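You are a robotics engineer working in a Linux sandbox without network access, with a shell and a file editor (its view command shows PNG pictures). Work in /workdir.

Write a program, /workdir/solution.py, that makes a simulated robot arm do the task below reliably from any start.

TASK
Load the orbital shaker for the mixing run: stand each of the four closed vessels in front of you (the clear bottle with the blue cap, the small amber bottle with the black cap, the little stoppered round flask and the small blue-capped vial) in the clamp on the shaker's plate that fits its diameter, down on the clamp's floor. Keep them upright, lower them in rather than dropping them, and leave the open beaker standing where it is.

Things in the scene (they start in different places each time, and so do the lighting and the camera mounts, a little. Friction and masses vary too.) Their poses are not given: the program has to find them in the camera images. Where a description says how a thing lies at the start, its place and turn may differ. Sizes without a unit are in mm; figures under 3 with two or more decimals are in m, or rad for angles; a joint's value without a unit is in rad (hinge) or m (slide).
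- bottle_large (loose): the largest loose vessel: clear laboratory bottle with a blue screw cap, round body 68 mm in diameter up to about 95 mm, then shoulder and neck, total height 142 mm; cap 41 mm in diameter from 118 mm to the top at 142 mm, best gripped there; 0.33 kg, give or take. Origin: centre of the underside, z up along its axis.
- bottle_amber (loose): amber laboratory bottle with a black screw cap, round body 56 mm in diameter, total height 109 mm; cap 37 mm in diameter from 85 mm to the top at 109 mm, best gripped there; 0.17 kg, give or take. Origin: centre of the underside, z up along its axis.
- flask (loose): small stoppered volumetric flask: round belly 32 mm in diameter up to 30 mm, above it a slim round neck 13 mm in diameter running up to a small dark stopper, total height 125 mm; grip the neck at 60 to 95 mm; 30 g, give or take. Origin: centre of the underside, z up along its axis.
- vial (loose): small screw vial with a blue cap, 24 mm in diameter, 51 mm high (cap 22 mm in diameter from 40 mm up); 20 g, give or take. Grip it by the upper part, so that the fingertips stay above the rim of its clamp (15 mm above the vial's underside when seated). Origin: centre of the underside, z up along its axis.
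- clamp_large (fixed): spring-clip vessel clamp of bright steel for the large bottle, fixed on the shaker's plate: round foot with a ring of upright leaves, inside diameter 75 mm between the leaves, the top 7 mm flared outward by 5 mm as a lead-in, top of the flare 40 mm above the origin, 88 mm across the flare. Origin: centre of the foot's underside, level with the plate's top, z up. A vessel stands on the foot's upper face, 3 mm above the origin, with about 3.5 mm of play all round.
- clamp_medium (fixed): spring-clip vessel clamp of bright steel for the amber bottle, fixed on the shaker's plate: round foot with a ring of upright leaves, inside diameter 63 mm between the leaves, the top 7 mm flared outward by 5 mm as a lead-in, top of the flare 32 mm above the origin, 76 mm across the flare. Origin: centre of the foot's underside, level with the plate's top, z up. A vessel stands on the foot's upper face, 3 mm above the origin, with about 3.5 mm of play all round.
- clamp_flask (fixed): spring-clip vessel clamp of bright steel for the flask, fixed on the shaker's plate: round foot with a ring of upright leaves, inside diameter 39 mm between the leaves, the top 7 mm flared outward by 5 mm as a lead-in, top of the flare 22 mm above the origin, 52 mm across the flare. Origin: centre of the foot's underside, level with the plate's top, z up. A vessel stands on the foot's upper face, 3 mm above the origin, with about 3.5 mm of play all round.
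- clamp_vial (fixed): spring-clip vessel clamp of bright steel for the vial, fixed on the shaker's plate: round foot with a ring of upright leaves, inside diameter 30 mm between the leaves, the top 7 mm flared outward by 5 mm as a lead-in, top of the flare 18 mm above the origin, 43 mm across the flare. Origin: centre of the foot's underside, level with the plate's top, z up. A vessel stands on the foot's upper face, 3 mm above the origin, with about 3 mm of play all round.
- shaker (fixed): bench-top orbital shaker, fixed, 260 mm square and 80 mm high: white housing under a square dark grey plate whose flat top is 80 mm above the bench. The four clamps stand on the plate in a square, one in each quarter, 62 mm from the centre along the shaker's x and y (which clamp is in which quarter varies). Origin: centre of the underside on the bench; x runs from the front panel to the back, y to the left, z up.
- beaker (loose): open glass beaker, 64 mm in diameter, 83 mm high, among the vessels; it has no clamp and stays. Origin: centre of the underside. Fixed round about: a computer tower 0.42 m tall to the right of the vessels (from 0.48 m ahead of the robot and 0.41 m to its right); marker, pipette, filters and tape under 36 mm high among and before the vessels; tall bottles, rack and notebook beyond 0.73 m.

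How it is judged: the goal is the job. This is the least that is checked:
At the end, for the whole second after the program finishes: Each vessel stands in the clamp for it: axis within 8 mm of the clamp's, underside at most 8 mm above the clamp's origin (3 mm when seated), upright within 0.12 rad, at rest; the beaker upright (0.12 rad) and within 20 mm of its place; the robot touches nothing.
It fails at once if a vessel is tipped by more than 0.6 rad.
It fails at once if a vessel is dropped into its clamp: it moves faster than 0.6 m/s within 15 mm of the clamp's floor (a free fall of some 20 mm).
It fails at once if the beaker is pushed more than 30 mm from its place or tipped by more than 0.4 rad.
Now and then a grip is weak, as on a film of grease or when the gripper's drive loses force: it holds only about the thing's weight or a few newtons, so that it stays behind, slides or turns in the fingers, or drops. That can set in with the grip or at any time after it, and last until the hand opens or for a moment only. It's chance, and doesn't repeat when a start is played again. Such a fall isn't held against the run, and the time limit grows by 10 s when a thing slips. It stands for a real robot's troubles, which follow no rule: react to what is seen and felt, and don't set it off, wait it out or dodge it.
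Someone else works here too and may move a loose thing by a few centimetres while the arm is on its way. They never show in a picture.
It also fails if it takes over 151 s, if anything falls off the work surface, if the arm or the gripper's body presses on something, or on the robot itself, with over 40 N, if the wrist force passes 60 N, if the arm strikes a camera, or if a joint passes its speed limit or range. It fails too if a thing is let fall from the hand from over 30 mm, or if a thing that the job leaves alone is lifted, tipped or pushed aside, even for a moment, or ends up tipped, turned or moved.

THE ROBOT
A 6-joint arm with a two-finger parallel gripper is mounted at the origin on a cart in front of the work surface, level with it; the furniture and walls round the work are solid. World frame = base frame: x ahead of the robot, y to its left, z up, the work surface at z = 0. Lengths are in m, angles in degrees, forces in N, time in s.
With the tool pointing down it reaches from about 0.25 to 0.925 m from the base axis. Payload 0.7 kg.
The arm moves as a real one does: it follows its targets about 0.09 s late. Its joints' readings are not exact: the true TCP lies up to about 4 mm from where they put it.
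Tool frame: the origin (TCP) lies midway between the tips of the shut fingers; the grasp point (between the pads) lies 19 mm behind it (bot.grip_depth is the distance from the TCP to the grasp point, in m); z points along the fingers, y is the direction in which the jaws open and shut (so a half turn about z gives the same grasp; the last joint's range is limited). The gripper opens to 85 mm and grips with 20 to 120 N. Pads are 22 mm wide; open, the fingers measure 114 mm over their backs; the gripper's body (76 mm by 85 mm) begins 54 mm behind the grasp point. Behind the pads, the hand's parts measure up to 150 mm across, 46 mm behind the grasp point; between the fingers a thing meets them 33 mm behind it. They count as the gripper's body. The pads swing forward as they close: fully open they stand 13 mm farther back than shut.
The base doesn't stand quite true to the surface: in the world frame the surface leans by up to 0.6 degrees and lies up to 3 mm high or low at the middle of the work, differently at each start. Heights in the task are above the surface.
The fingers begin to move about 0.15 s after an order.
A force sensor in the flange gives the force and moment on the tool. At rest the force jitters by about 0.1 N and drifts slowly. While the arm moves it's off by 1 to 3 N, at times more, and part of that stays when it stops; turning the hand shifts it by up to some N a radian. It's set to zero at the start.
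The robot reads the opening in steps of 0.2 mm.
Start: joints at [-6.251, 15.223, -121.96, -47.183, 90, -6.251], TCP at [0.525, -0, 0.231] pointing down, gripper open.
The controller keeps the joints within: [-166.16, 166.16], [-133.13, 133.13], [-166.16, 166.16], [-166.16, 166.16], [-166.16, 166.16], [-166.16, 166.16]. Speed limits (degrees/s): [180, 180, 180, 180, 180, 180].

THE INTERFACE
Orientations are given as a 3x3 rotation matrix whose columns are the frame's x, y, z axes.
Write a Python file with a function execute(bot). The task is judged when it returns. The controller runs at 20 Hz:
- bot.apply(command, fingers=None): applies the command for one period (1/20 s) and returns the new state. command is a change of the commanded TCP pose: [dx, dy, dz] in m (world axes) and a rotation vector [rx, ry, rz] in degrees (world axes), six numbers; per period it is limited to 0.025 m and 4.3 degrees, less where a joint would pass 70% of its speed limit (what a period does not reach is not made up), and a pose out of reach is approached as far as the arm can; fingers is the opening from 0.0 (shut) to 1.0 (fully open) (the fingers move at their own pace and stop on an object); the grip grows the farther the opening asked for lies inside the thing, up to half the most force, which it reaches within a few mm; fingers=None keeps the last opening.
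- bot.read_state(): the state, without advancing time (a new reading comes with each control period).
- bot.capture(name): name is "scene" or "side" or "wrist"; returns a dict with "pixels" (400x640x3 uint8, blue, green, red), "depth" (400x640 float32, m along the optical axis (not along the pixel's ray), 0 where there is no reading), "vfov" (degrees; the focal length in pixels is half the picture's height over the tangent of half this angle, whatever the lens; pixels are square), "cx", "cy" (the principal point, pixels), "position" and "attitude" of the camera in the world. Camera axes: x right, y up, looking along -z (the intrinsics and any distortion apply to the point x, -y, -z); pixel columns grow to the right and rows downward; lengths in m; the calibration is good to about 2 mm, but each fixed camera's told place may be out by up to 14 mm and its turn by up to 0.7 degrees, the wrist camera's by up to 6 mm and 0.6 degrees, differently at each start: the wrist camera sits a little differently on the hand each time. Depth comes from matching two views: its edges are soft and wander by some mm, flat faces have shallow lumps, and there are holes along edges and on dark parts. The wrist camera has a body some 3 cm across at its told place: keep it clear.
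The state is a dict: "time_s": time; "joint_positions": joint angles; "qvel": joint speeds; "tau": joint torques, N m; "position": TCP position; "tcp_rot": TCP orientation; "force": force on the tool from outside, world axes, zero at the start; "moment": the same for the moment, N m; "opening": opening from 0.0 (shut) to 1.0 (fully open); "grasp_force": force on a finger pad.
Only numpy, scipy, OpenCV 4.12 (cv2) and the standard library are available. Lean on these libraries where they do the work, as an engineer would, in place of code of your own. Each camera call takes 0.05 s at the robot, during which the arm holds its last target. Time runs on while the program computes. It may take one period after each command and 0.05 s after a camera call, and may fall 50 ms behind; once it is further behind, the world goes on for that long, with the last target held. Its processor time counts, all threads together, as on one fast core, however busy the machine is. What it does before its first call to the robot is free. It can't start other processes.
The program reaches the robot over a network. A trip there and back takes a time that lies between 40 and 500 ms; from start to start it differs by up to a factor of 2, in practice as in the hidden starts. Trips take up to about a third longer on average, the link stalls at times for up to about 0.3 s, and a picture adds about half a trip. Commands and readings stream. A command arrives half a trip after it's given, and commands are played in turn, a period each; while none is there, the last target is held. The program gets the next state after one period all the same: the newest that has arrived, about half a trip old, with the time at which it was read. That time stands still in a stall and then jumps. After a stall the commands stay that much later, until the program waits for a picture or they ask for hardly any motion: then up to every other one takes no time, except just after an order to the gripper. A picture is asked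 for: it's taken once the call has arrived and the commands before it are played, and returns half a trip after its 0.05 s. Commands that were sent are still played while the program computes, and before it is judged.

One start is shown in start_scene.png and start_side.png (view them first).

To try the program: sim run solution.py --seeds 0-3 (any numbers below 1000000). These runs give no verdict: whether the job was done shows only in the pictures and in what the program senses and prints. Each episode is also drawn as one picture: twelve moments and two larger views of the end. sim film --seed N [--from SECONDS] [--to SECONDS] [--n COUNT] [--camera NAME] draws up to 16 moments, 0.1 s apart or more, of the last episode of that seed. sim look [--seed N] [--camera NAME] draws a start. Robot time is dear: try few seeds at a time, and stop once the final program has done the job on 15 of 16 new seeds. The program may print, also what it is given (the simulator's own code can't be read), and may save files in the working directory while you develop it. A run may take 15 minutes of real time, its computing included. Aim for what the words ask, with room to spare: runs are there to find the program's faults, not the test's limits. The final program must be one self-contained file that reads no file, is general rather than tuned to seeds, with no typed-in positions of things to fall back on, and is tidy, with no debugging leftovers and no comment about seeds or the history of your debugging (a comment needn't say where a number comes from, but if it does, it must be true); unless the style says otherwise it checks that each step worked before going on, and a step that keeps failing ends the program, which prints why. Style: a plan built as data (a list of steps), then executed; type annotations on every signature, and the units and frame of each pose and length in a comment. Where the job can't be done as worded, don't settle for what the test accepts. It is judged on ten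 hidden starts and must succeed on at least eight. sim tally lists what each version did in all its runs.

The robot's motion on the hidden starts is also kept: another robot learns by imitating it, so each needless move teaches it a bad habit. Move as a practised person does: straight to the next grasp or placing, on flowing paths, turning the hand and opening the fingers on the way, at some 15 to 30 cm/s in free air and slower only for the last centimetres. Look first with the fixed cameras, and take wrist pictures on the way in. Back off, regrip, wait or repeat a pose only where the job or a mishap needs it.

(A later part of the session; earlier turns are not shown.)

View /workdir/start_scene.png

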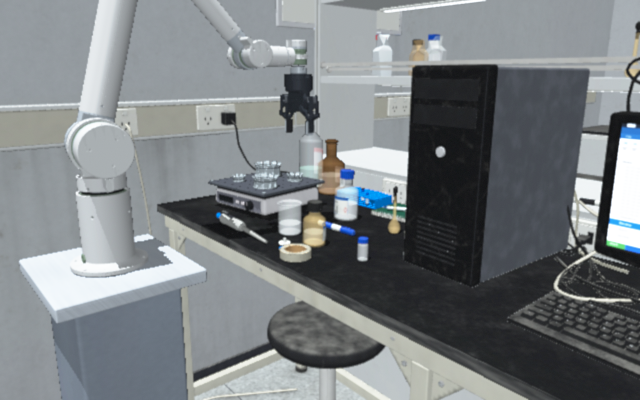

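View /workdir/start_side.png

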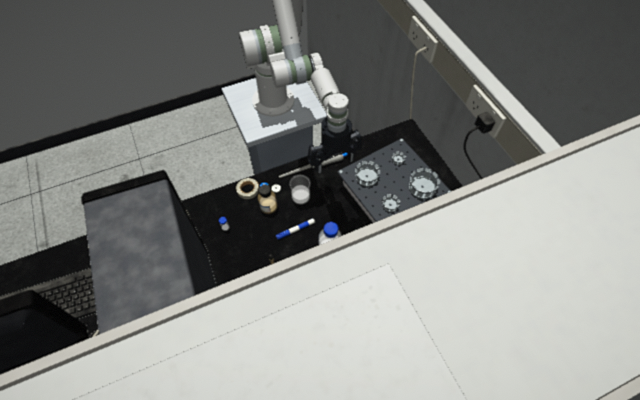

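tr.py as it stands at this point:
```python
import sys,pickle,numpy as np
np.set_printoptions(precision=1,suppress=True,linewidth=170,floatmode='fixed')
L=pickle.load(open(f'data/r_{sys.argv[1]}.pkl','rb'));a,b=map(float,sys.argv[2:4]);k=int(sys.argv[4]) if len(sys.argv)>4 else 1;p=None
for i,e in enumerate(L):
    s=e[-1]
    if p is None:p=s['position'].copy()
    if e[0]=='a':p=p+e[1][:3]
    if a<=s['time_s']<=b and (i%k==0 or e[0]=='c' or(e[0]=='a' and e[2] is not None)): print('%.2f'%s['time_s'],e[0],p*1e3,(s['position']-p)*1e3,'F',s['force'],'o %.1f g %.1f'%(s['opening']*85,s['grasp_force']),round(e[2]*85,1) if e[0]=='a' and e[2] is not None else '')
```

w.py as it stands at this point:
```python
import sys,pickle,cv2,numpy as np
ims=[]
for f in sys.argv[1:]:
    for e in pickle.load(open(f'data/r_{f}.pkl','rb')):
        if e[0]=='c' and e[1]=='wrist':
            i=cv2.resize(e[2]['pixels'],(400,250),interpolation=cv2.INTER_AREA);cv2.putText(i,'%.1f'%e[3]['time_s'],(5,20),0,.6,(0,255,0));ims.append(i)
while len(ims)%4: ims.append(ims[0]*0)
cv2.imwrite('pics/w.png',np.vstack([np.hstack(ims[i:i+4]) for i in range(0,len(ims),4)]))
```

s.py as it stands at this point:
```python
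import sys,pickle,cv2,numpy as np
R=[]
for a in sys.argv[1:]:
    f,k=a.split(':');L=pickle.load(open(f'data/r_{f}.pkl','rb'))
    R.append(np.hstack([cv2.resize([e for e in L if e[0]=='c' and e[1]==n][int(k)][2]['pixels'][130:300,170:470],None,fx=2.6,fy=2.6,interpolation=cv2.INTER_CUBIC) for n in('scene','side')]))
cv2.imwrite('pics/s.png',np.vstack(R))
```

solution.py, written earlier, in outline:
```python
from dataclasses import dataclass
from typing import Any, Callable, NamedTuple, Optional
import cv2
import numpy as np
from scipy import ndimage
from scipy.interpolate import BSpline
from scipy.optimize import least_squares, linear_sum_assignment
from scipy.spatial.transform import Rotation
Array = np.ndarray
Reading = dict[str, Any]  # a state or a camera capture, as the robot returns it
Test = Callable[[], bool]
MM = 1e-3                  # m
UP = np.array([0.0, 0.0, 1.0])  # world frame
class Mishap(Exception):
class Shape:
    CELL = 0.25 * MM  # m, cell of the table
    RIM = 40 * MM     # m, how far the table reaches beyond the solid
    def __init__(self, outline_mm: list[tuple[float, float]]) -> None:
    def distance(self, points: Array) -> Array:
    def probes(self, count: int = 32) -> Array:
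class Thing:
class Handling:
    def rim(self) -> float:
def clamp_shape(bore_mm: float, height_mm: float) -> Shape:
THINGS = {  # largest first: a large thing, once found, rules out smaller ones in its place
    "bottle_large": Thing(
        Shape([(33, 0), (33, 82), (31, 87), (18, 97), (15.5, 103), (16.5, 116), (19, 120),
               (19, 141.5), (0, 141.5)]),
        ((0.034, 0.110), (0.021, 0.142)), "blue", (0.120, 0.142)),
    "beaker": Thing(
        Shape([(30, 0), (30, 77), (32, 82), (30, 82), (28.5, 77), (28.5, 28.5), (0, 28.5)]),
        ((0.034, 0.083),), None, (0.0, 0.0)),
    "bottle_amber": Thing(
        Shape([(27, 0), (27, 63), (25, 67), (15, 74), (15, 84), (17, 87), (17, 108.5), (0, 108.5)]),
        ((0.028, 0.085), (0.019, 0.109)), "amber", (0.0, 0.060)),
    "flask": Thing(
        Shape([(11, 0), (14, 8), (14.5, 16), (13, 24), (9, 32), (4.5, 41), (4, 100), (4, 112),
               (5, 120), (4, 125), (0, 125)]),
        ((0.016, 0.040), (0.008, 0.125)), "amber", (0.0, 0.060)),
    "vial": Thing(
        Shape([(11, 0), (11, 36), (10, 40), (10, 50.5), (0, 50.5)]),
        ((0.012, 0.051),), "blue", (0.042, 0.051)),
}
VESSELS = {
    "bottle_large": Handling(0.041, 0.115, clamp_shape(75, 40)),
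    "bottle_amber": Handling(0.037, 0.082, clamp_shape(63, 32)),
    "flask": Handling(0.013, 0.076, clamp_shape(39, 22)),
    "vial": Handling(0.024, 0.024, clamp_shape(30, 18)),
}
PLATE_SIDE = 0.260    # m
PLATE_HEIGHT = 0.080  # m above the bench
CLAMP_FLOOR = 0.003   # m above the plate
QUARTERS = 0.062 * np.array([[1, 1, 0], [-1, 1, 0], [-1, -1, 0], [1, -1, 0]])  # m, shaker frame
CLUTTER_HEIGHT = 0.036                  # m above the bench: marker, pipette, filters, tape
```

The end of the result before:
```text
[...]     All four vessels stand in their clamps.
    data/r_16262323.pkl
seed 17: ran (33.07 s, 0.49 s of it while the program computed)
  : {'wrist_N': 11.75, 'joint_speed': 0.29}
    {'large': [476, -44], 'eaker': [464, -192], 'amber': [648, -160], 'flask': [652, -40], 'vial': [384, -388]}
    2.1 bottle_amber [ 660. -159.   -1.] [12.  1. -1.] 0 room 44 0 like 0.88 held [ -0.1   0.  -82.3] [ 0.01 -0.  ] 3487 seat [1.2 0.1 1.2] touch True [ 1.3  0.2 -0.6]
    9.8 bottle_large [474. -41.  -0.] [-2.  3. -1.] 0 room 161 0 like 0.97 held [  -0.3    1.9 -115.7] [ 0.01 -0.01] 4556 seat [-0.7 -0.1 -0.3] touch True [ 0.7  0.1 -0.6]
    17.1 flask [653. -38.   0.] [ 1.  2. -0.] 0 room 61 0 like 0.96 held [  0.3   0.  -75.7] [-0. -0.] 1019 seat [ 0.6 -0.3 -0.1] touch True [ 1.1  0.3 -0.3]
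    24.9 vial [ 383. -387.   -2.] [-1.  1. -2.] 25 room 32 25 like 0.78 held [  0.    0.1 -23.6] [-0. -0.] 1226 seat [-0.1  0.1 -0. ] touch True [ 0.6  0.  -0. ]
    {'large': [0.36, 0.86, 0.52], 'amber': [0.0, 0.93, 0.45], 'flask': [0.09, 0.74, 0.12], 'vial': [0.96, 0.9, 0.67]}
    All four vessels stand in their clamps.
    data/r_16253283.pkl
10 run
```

```bash
cd /workdir; python3 tr.py 16192856 5.0 6.6; echo; python3 tr.py 16190721 12.0 13.1; echo; python3 tr.py 16206785 28.4 31.2 3; echo;  python3 tr.py 16262323 3.8 7.8 3;echo; python3 tr.py 16214707 22.6 24 ; python3 w.py 16192856 16214707; python3 s.py 16192856:0 16214707:0 16262323:0; ls pics
```

View /workdir/pics/w.png

View /workdir/pics/s.png

```text
5.02 a [442.0 120.5 223.8] [ -3.8 -34.8  -5.2] F [-1.2 -0.6 -2.2] o 11.3 g 58.5 
5.06 a [442.5 134.2 224.9] [ -3.8 -37.2  -4.2] F [ 1.4 -2.1 -2.4] o 11.3 g 58.5 
5.11 a [442.9 147.9 225.8] [ -3.6 -37.3  -2.7] F [ 3.4 -0.6  0.3] o 11.3 g 58.5 
5.16 a [443.4 161.6 226.5] [ -3.5 -37.4  -1.6] F [ 0.9 -0.9 -0.3] o 11.3 g 58.5 
5.22 a [443.8 175.2 227.0] [ -3.4 -35.2  -0.6] F [-0.2 -1.0  0.6] o 11.3 g 58.5 
5.27 a [444.3 188.9 227.2] [ -3.4 -35.3   0.1] F [-0.6 -1.2 -2.1] o 11.3 g 58.5 
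5.32 a [444.7 202.6 227.0] [ -3.4 -35.4   0.9] F [-0.7 -0.2 -0.9] o 11.3 g 58.5 
5.36 a [445.2 216.3 226.4] [ -3.5 -37.7   1.9] F [ 1.0 -0.9 -0.5] o 11.3 g 58.5 
5.41 a [445.6 230.0 225.2] [ -3.4 -37.7   3.2] F [-0.8 -0.3 -0.4] o 11.3 g 58.5 
5.46 a [446.1 243.5 223.1] [ -3.4 -37.6   5.0] F [-1.1 -1.0 -1.3] o 11.3 g 58.5 
5.51 a [446.5 255.7 220.2] [ -3.2 -36.2   7.3] F [-0.8  1.1 -1.0] o 11.3 g 58.5 
5.57 a [446.8 265.8 216.3] [ -3.0 -30.6   9.4] F [ 2.5 -0.7  0.3] o 11.3 g 58.5 
5.62 a [447.0 273.7 211.5] [ -3.4 -26.0  11.4] F [ 0.7 -0.2 -0.7] o 11.3 g 58.5 
5.66 a [447.2 279.0 206.2] [ -3.6 -21.9  13.7] F [-0.6  0.9 -1.8] o 11.3 g 58.5 
5.72 a [447.3 281.8 201.0] [ -3.4 -13.8  13.9] F [-0.9  0.8 -0.4] o 11.3 g 58.5 
5.77 a [447.3 282.8 197.1] [-3.3 -8.1 12.8] F [0.4 1.7 1.0] o 11.3 g 58.5 
5.82 a [447.3 283.0 195.1] [-3.1 -4.0  9.6] F [-0.1  0.2 -1.0] o 11.3 g 58.5 
5.86 a [447.3 283.1 193.6] [-2.2 -1.9  7.3] F [-0.4  0.8 -1.1] o 11.3 g 58.5 
5.97 c [447.3 283.1 193.6] [ 0.2 -0.0  2.0] F [ 0.1 -0.1 -0.5] o 11.3 g 58.5 
5.97 r [447.3 283.1 193.6] [ 0.2 -0.0  2.0] F [ 0.1 -0.1 -0.5] o 11.3 g 58.5 
6.03 a [447.3 283.1 192.8] [0.6 0.2 2.3] F [-0.0 -0.5  0.1] o 11.3 g 58.5 
6.08 a [447.3 283.1 190.3] [0.8 0.3 4.9] F [ 0.0 -0.1  0.4] o 11.3 g 58.5 
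6.12 a [447.2 282.9 187.4] [1.3 0.6 7.9] F [-0.5  0.0  0.2] o 11.3 g 58.5 
6.18 a [447.0 282.7 184.4] [1.9 1.1 9.7] F [ 0.6  1.0 -0.4] o 11.3 g 58.5 
6.23 a [446.8 282.5 181.5] [ 3.2  1.8 11.5] F [-2.3 -1.4 20.9] o 11.3 g 60.9 
6.28 a [446.8 282.5 193.0] [ 4.9  2.6 -0.1] F [-5.6 -1.9 29.8] o 11.3 g 61.6 
6.40 c [446.8 282.5 193.0] [3.7 2.1 0.0] F [ 2.4  0.7 10.8] o 11.3 g 59.7 
6.44 a [446.7 282.4 192.5] [2.2 1.4 0.7] F [0.9 0.3 8.8] o 11.3 g 59.4 
6.50 a [446.5 282.2 192.0] [1.8 1.3 1.2] F [0.8 0.5 9.1] o 11.3 g 59.4 

12.01 a [ 446.2 -262.7   78.3] [ 0.3 -0.2 -0.0] F [ 0.5 -0.1  1.1] o 52.9 g 0.0 
12.05 a [ 446.2 -262.7   78.3] [ 0.3 -0.2 -0.1] F [0.1 0.2 1.7] o 46.5 g 0.7 
12.11 a [ 446.2 -262.7   78.3] [ 0.7 -0.3  0.4] F [-2.4  3.6 17.9] o 38.3 g 54.2 
12.16 a [ 446.2 -262.7   79.7] [ 0.9 -0.5 -0.8] F [-0.8  1.5  9.5] o 37.8 g 58.0 
12.21 a [ 446.2 -262.7   81.8] [ 0.8 -0.5 -2.9] F [-1.4  1.5  8.5] o 37.8 g 57.9 
12.25 a [ 446.2 -262.7   85.9] [ 0.8 -0.5 -7.0] F [ 0.1 -0.3  1.3] o 37.6 g 57.8 
12.30 a [ 446.2 -262.7   91.8] [  1.1  -0.6 -11.4] F [ 1.6  1.4 21.3] o 37.6 g 42.2 
12.36 a [ 446.2 -262.7   99.4] [  0.4  -0.2 -15.8] F [-0.1 -1.1  6.5] o 37.6 g 13.4 
12.40 a [ 446.2 -262.7   99.4] [ -0.8   0.7 -13.0] F [ 1.3 -2.4  3.3] o 36.4 g 14.6 
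12.46 a [ 446.2 -262.7   99.4] [-2.6  2.1 -7.8] F [-0.5  1.7 -1.0] o 35.9 g 15.7 
12.50 a [ 446.2 -262.7   99.4] [-2.5  2.0 -4.1] F [-1.1 -0.9 -0.3] o 35.9 g 15.8 
12.56 a [ 446.2 -262.7   99.4] [-1.6  1.4 -1.5] F [-0.2 -0.5 -0.4] o 35.7 g 15.8 
12.61 a [ 446.2 -262.7   99.4] [-1.3  1.1 -1.1] F [ 0.6 -0.4 -1.3] o 35.7 g 15.8 
12.66 a [ 446.2 -262.7  100.3] [-1.2  1.0 -2.0] F [-0.2  0.2 -2.1] o 35.7 g 15.8 
12.71 a [ 446.2 -262.7  102.7] [-1.0  0.9 -4.4] F [ 0.3 -0.4 -2.1] o 35.7 g 15.8 
12.76 a [ 446.2 -262.7  106.9] [-1.0  0.9 -8.3] F [ 0.1 -0.3 -2.5] o 35.7 g 15.8 
12.81 a [ 446.2 -262.7  112.8] [ -1.0   0.9 -12.7] F [-0.1 -0.1 -1.9] o 35.5 g 15.8 
12.86 a [ 446.2 -262.7  120.4] [ -1.0   0.8 -17.2] F [-0.4  0.5 -2.0] o 35.2 g 15.7 
12.91 a [ 446.6 -261.3  129.3] [ -1.2  -0.8 -20.9] F [-1.6 -0.2 -0.6] o 29.4 g 0.0 
12.96 a [ 446.6 -261.3  129.3] [ -0.9  -0.9 -13.9] F [ 0.3 -0.5 -0.2] o 25.1 g 0.0 
13.00 a [ 446.6 -261.3  129.3] [-0.8 -1.0 -7.1] F [-1.6 -0.4  1.6] o 24.9 g 0.0 67.0
13.06 a [ 446.6 -261.3  129.3] [ 0.2 -1.8  0.5] F [-0.7  0.4  1.6] o 24.9 g 0.0 
13.10 a [ 446.6 -261.3  129.3] [ 0.5 -2.0  2.4] F [ 0.2 -0.4  2.2] o 24.9 g 0.0 

28.49 a [525.0  67.5  76.2] [-0.0  0.0 -0.3] F [ 0.5 -1.0  0.4] o 43.0 g 0.0 
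28.64 a [525.0  67.5  76.2] [-0.0  0.0 -0.3] F [ 0.7 -0.8  0.5] o 26.1 g 0.0 
28.79 a [525.0  67.5  77.8] [ 0.2  0.0 -1.8] F [ 1.0 -1.0  1.3] o 11.3 g 58.9 
28.94 a [525.0  67.5  89.5] [  0.1   0.0 -12.8] F [ 0.7 -1.6 -0.5] o 11.3 g 58.7 
29.08 a [525.0  67.5 106.0] [ -2.6  -0.0 -20.9] F [ 1.0 -0.1 -1.0] o 12.4 g 7.6 
29.24 a [525.0  67.5 106.0] [-1.5 -0.0 -0.3] F [ 1.1 -0.7  0.8] o 12.4 g 6.9 
29.39 a [524.9  67.5 103.6] [-0.8 -0.0  3.2] F [-0.2 -0.3 -0.2] o 12.4 g 6.9 
29.49 r [524.9  67.5 101.2] [-0.4  0.0  5.7] F [-0.1 -0.9 -0.1] o 12.4 g 6.9 
29.64 a [524.9  67.5  95.1] [0.5 0.0 8.1] F [ 0.4 -1.2 -0.4] o 12.4 g 6.9 
29.79 a [524.9  67.5  86.4] [ 2.3  0.1 11.5] F [ 1.3 -1.2  0.0] o 12.4 g 6.9 
29.93 a [524.9  67.5  78.6] [ 2.2  0.1 10.3] F [ 1.4 -2.6  0.0] o 12.4 g 6.9 
30.07 a [524.9  67.5  76.7] [1.0 0.0 3.9] F [ 0.9 -0.8 -0.4] o 12.4 g 6.9 
30.24 a [524.9  67.5  75.0] [0.4 0.0 2.5] F [ 0.3 -0.4 -0.5] o 12.4 g 6.9 
30.39 a [524.9  67.5  73.2] [0.7 0.0 3.6] F [-0.1 -1.4 -0.1] o 12.4 g 6.9 
30.54 a [524.9  67.5  71.5] [0.6 0.0 3.5] F [-0.3 -1.2  0.8] o 12.4 g 7.0 
30.69 a [524.9  67.5  74.4] [ 0.5 -0.0 -1.2] F [ 0.8 -0.6  1.5] o 12.4 g 6.9 43.0
30.84 a [524.9  67.5  74.4] [ 0.4 -0.0 -2.3] F [ 0.8 -0.0  1.0] o 12.4 g 6.9 
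30.99 a [524.9  67.5  74.4] [-0.5 -0.0 -2.1] F [ 0.0 -0.2  0.1] o 18.3 g 0.0 
31.14 a [524.9  67.5  77.5] [-0.3 -0.0 -4.1] F [ 0.4 -0.8  0.6] o 40.6 g 0.0 

3.88 a [ 662.2 -210.5   27.9] [ 0.4 -0.0 -1.5] F [-0.9 -0.6  4.0] o 20.7 g 60.9 
4.03 a [ 662.2 -210.5   40.4] [  0.2   0.0 -13.4] F [-0.5 -0.5 -0.7] o 20.7 g 60.5 
4.17 a [ 662.1 -210.4   67.6] [ -0.6   0.3 -28.2] F [ 0.1 -1.7 -2.0] o 20.7 g 60.5 
4.33 a [ 657.3 -197.4   93.3] [  3.9 -12.2 -25.6] F [ 0.6 -1.0  0.4] o 20.7 g 60.5 
4.47 a [ 645.4 -165.0  114.9] [ 12.0 -31.7 -19.6] F [-0.2 -2.9 -0.0] o 20.7 g 60.5 
4.62 a [ 632.0 -128.6  129.8] [ 13.8 -35.7 -13.0] F [-0.7 -2.6 -0.3] o 20.7 g 60.5 
4.78 a [618.2 -91.0 141.4] [ 13.4 -36.0 -10.3] F [-0.8 -0.6  0.3] o 20.7 g 60.1 
4.92 a [608.9 -65.7 148.0] [  8.5 -23.6  -5.7] F [ 0.5 -1.1 -0.5] o 22.8 g 5.4 
5.08 a [608.9 -65.7 148.0] [0.4 1.0 1.7] F [-0.7  0.8  0.1] o 22.8 g 5.4 
5.22 a [610.1 -68.8 147.3] [-0.5  4.2  2.7] F [-0.3 -0.2 -0.3] o 22.8 g 5.4 
5.38 a [616.0 -84.7 143.6] [-6.6 18.1  5.2] F [-1.2 -0.1  0.1] o 22.8 g 5.4 
5.52 a [ 626.9 -114.4  136.8] [-11.1  31.6   8.4] F [-0.7  0.1  0.1] o 22.8 g 5.4 
5.67 a [ 640.7 -151.7  127.6] [-12.5  35.7   9.8] F [-1.1  1.3 -0.9] o 22.8 g 5.4 
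5.83 a [ 653.3 -186.0  109.7] [-11.5  32.2  17.9] F [-0.5 -1.3 -0.2] o 22.8 g 5.4 
5.97 a [ 660.8 -206.2   80.9] [-7.2 18.4 28.1] F [-0.9  1.6 -0.4] o 22.8 g 5.4 
6.12 a [ 662.3 -210.2   59.1] [-2.4  2.8 20.6] F [-1.2 -0.9 -0.8] o 22.8 g 5.4 
6.28 a [ 662.3 -210.3   51.6] [-1.5 -0.5  5.6] F [-0.3  0.5  0.2] o 22.8 g 5.4 
6.38 a [ 662.3 -210.3   48.4] [-1.1 -0.7  3.2] F [-0.2 -1.1 -0.0] o 22.8 g 5.4 
6.53 a [ 662.3 -210.3   39.7] [ 0.3 -1.2  9.6] F [ 0.0 -0.7  0.4] o 22.8 g 5.4 
6.67 a [ 662.3 -210.3   31.0] [ 0.3 -1.2  9.5] F [-0.9  0.1 -0.4] o 22.8 g 5.4 
6.83 a [ 662.3 -210.3   27.6] [-0.0 -1.1  3.6] F [-0.2 -1.1  0.1] o 22.8 g 5.4 
6.97 a [ 662.3 -210.3   25.9] [-0.2 -1.0  1.7] F [ 0.0 -0.5  1.0] o 22.8 g 5.4 
7.12 a [ 662.3 -210.3   24.1] [ 0.0 -1.1  2.3] F [ 0.2 -0.3  0.1] o 22.8 g 5.4 
7.28 a [ 662.3 -210.3   22.4] [ 0.0 -1.1  2.4] F [-0.2 -0.9  0.3] o 22.8 g 5.4 
7.42 a [ 662.3 -210.3   23.5] [-0.1 -1.1 -0.7] F [ 0.2 -0.4  0.9] o 22.8 g 5.4 
7.47 a [ 662.3 -210.3   23.5] [-0.2 -0.8 -1.2] F [-0.8 -0.3  1.0] o 22.8 g 5.4 54.0
7.58 a [ 662.3 -210.3   23.5] [-0.0 -0.3 -1.3] F [-0.5 -0.7  0.5] o 22.8 g 5.4 
7.72 a [ 662.3 -210.3   23.5] [ 0.1  0.0 -1.3] F [-0.3 -0.7  0.6] o 34.8 g 0.0 

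22.61 a [611.1 164.9 231.0] [ 0.8  0.3 10.4] F [ 0.6  0.1 -2.4] o 41.6 g 58.4 
22.66 a [611.1 164.9 228.0] [ 0.4  0.2 10.1] F [ 0.8  0.2 -2.5] o 41.6 g 58.4 
22.70 a [611.1 164.9 225.0] [ 0.2  0.2 10.5] F [ 2.0  0.8 -3.0] o 41.6 g 58.4 
22.75 a [611.1 164.9 222.0] [ 0.2  0.1 10.7] F [ 1.3  1.3 -2.6] o 41.6 g 58.4 
22.80 a [611.1 164.9 219.1] [ 0.3  0.2 10.9] F [ 0.9  1.4 -2.3] o 41.6 g 58.4 
22.85 a [611.1 164.9 216.1] [ 0.3  0.2 10.9] F [ 0.8  1.0 -1.4] o 41.6 g 58.4 
22.91 a [611.1 164.9 213.1] [ 0.3  0.2 10.4] F [ 0.9 -0.3 -2.6] o 41.6 g 58.4 
22.95 a [611.1 164.9 210.1] [ 0.3  0.2 10.8] F [ 0.6  0.1 -3.1] o 41.6 g 58.4 
23.00 a [611.1 164.9 207.1] [ 0.3  0.2 10.8] F [ 1.1  1.4 -2.9] o 41.6 g 58.4 
23.06 a [611.1 164.9 204.1] [ 0.3  0.2 10.3] F [ 0.9  0.7 -3.0] o 41.6 g 58.4 
23.07 a [611.1 164.9 201.1] [ 0.3  0.2 12.8] F [ 1.0  1.5 -3.6] o 41.6 g 58.4 
23.07 a [611.1 164.9 198.7] [ 0.3  0.2 15.2] F [ 1.0  1.5 -3.6] o 41.6 g 58.4 
23.07 a [611.1 164.9 197.8] [ 0.3  0.2 16.2] F [ 1.0  1.5 -3.6] o 41.6 g 58.4 
23.26 a [611.1 164.9 197.2] [-0.2  0.1  6.7] F [ 0.6  0.6 -3.5] o 41.6 g 58.4 
23.30 a [611.1 164.9 196.6] [-0.2  0.1  7.0] F [ 1.2  0.6 -3.5] o 41.6 g 58.4 
23.36 a [611.1 164.9 196.0] [0.3 0.2 7.9] F [ 0.9  0.6 -1.9] o 41.6 g 58.4 
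23.41 a [611.1 164.9 195.4] [0.8 0.3 7.6] F [ 1.1  0.4 -2.6] o 41.6 g 58.4 
23.46 a [611.1 164.9 194.8] [0.7 0.2 5.9] F [ 1.0 -0.2 -2.7] o 41.6 g 58.4 
23.50 a [611.1 164.9 194.2] [0.2 0.2 4.7] F [ 0.6  0.1 -2.3] o 41.6 g 58.4 
23.56 a [611.1 164.9 193.6] [-0.0  0.1  3.8] F [ 0.5  0.3 -2.4] o 41.6 g 58.4 
23.61 a [611.1 164.9 193.0] [0.1 0.1 3.8] F [ 0.6  0.0 -2.3] o 41.6 g 58.4 
23.65 a [611.1 164.9 192.4] [0.3 0.2 4.2] F [ 0.8 -0.7 -1.5] o 41.6 g 58.6 
23.71 a [611.1 164.9 191.8] [0.7 0.2 4.7] F [ 0.5 -0.4  0.9] o 41.6 g 59.2 
23.71 a [611.1 164.9 191.5] [0.7 0.2 5.0] F [ 0.5 -0.4  0.9] o 41.6 g 59.2 
23.71 a [611.1 164.9 191.2] [0.7 0.2 5.3] F [ 0.5 -0.4  0.9] o 41.6 g 59.2 
23.71 a [611.1 164.9 196.5] [ 0.7  0.2 -0.0] F [ 0.5 -0.4  0.9] o 41.6 g 59.2 
film_17_2.png
film_17_3.png
film_17_4.png
film_17_5.png
film_17_6.png
film_17_7.png
film_17_8.png
film_17_9.png
film_27_10.png
film_27_11.png
film_27_12.png
film_27_13.png
film_27_14.png
film_27_15.png
film_27_16.png
film_27_17.png
film_27_8.png
film_27_9.png
film_9_0.png
film_9_1.png
film_9_2.png
g.png
s.png
scene.png
scene2.png
side.png
side2.png
top.png
w.png
wrist.png
wrist2.png
```

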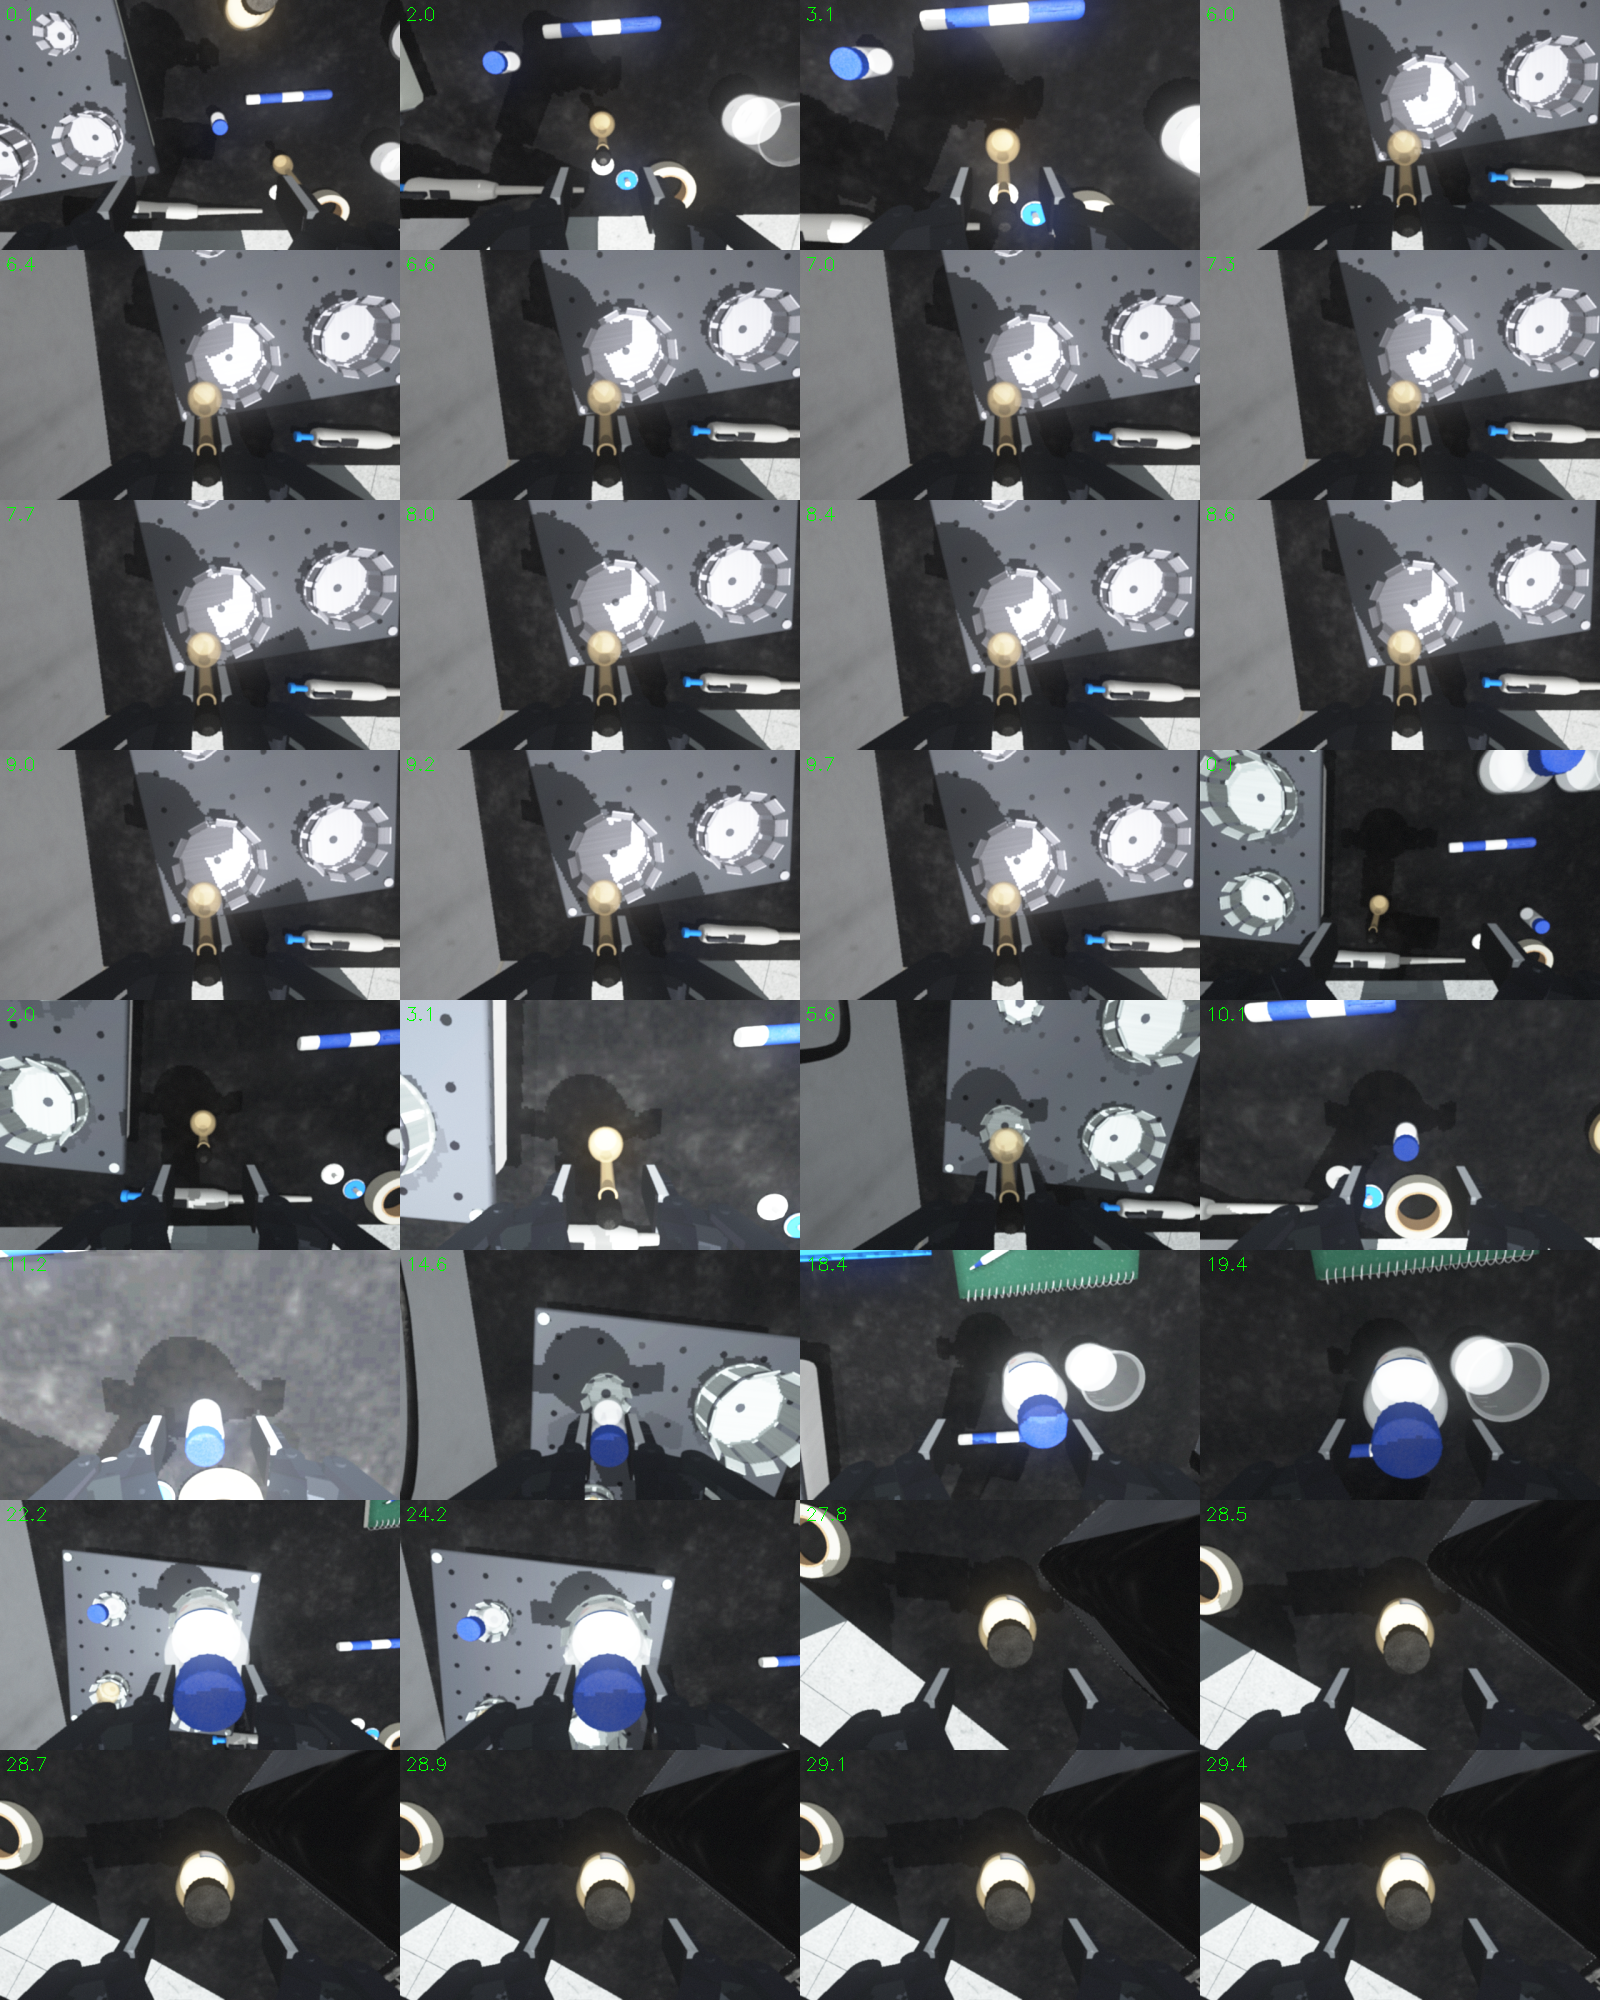

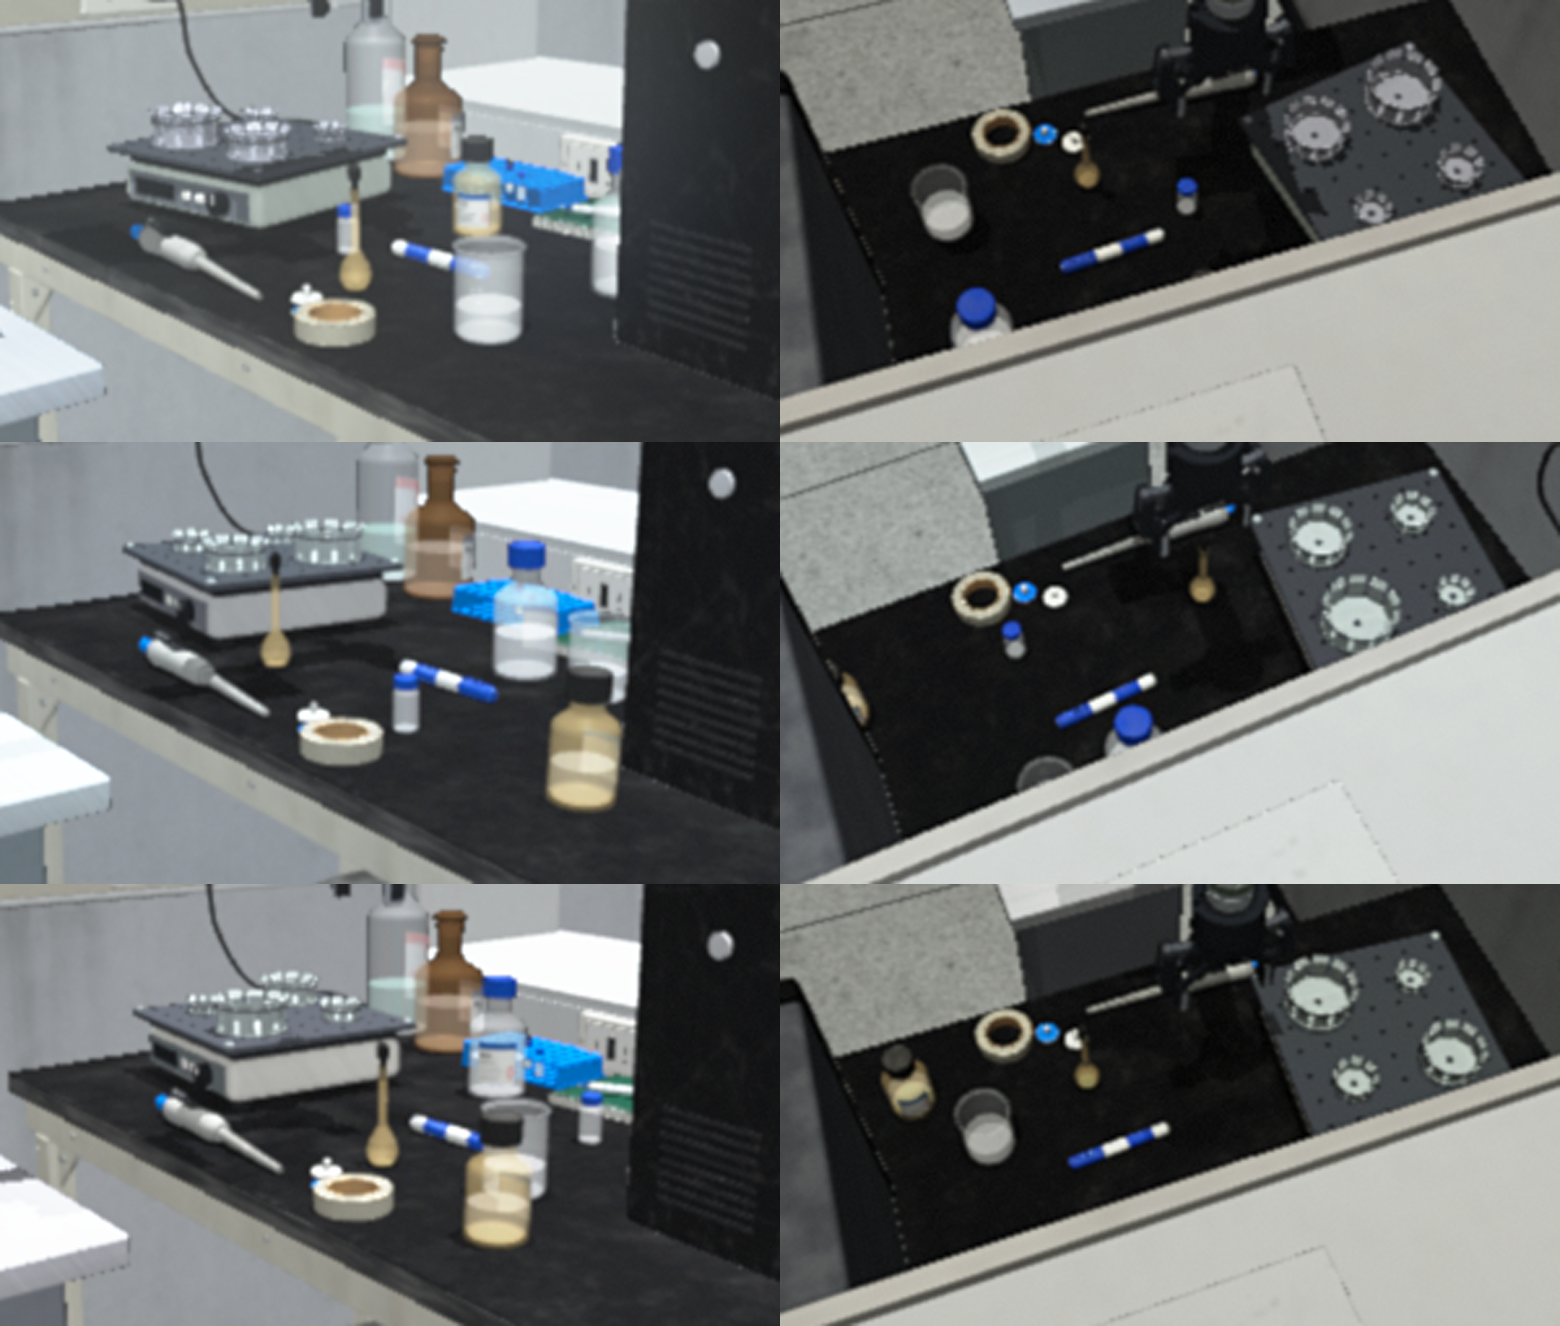

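```bash
cd /workdir; cat > lib.py <<'E'
from solution import *
import pickle,glob,time
cv2.setNumThreads(1);np.set_printoptions(precision=1,suppress=True,linewidth=170)
class B:
    def __init__(s,L): s.L=L
    def read_state(s): return s.L[0][1]
    def capture(s,n): return next(e[2] for e in s.L if e[0]=='c' and e[1]==n)
def load(f): return pickle.load(open(f if '/' in f else f'data/r_{f}.pkl','rb'))
def wv(S,L): return [(e[3]['time_s'],View({**e[2],'position':e[2]['position']-e[2]['attitude']@S.mount_error},.004)) for e in L if e[0]=='c' and e[1]=='wrist']
E
cat > t4.py <<'E'
from lib import *
L=load('16214707');S=Scene(B(L));W=wv(S,L)
s=L[-1][-1];print(s['joint_positions'],np.degrees(np.arctan2(s['tcp_rot'][1,0],s['tcp_rot'][0,0])))
P=W[-1][1].cloud()
for y in(-.41,-.43,-.46,-.5):
  for z in(.02,.08,.14):
    Q=P[(abs(P[:,1]-y)<.005)&(abs(P[:,2]-z)<.01)&(P[:,0]>.468)]
    if len(Q):print(y,z,np.percentile(Q[:,0],[2,50])*1e3)
for f in('16214707','16144609','16253283'):
    L=load(f);S=Scene(B(L));P=np.vstack([w.cloud(2) for t,w in wv(S,L)]);P=P[(abs(P[:,2]-S.shaker.pose[2])<.003)&(S.shaker.outside(P)<.005)]
    o=(P[:,:2]-S.shaker.pose[:2])@turn_matrix(0,0,S.shaker.pose[3])[:2,:2];print(np.percentile(o,[.1,99.9],axis=0).ravel()*1e3)
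E
python3 t4.py
```

```text
[ -50.    33.4 -114.6  -58.    90.   -85. ] 35.00403693531703
-0.41 0.02 [533.6 544.5]
-0.41 0.08 [497.3 541.2]
-0.41 0.14 [496.4 532.6]
[-127.6 -129.6  128.9  127.5]
[-125.9 -129.2  129.   127.4]
[-126.6 -129.1  129.1  127.4]
```

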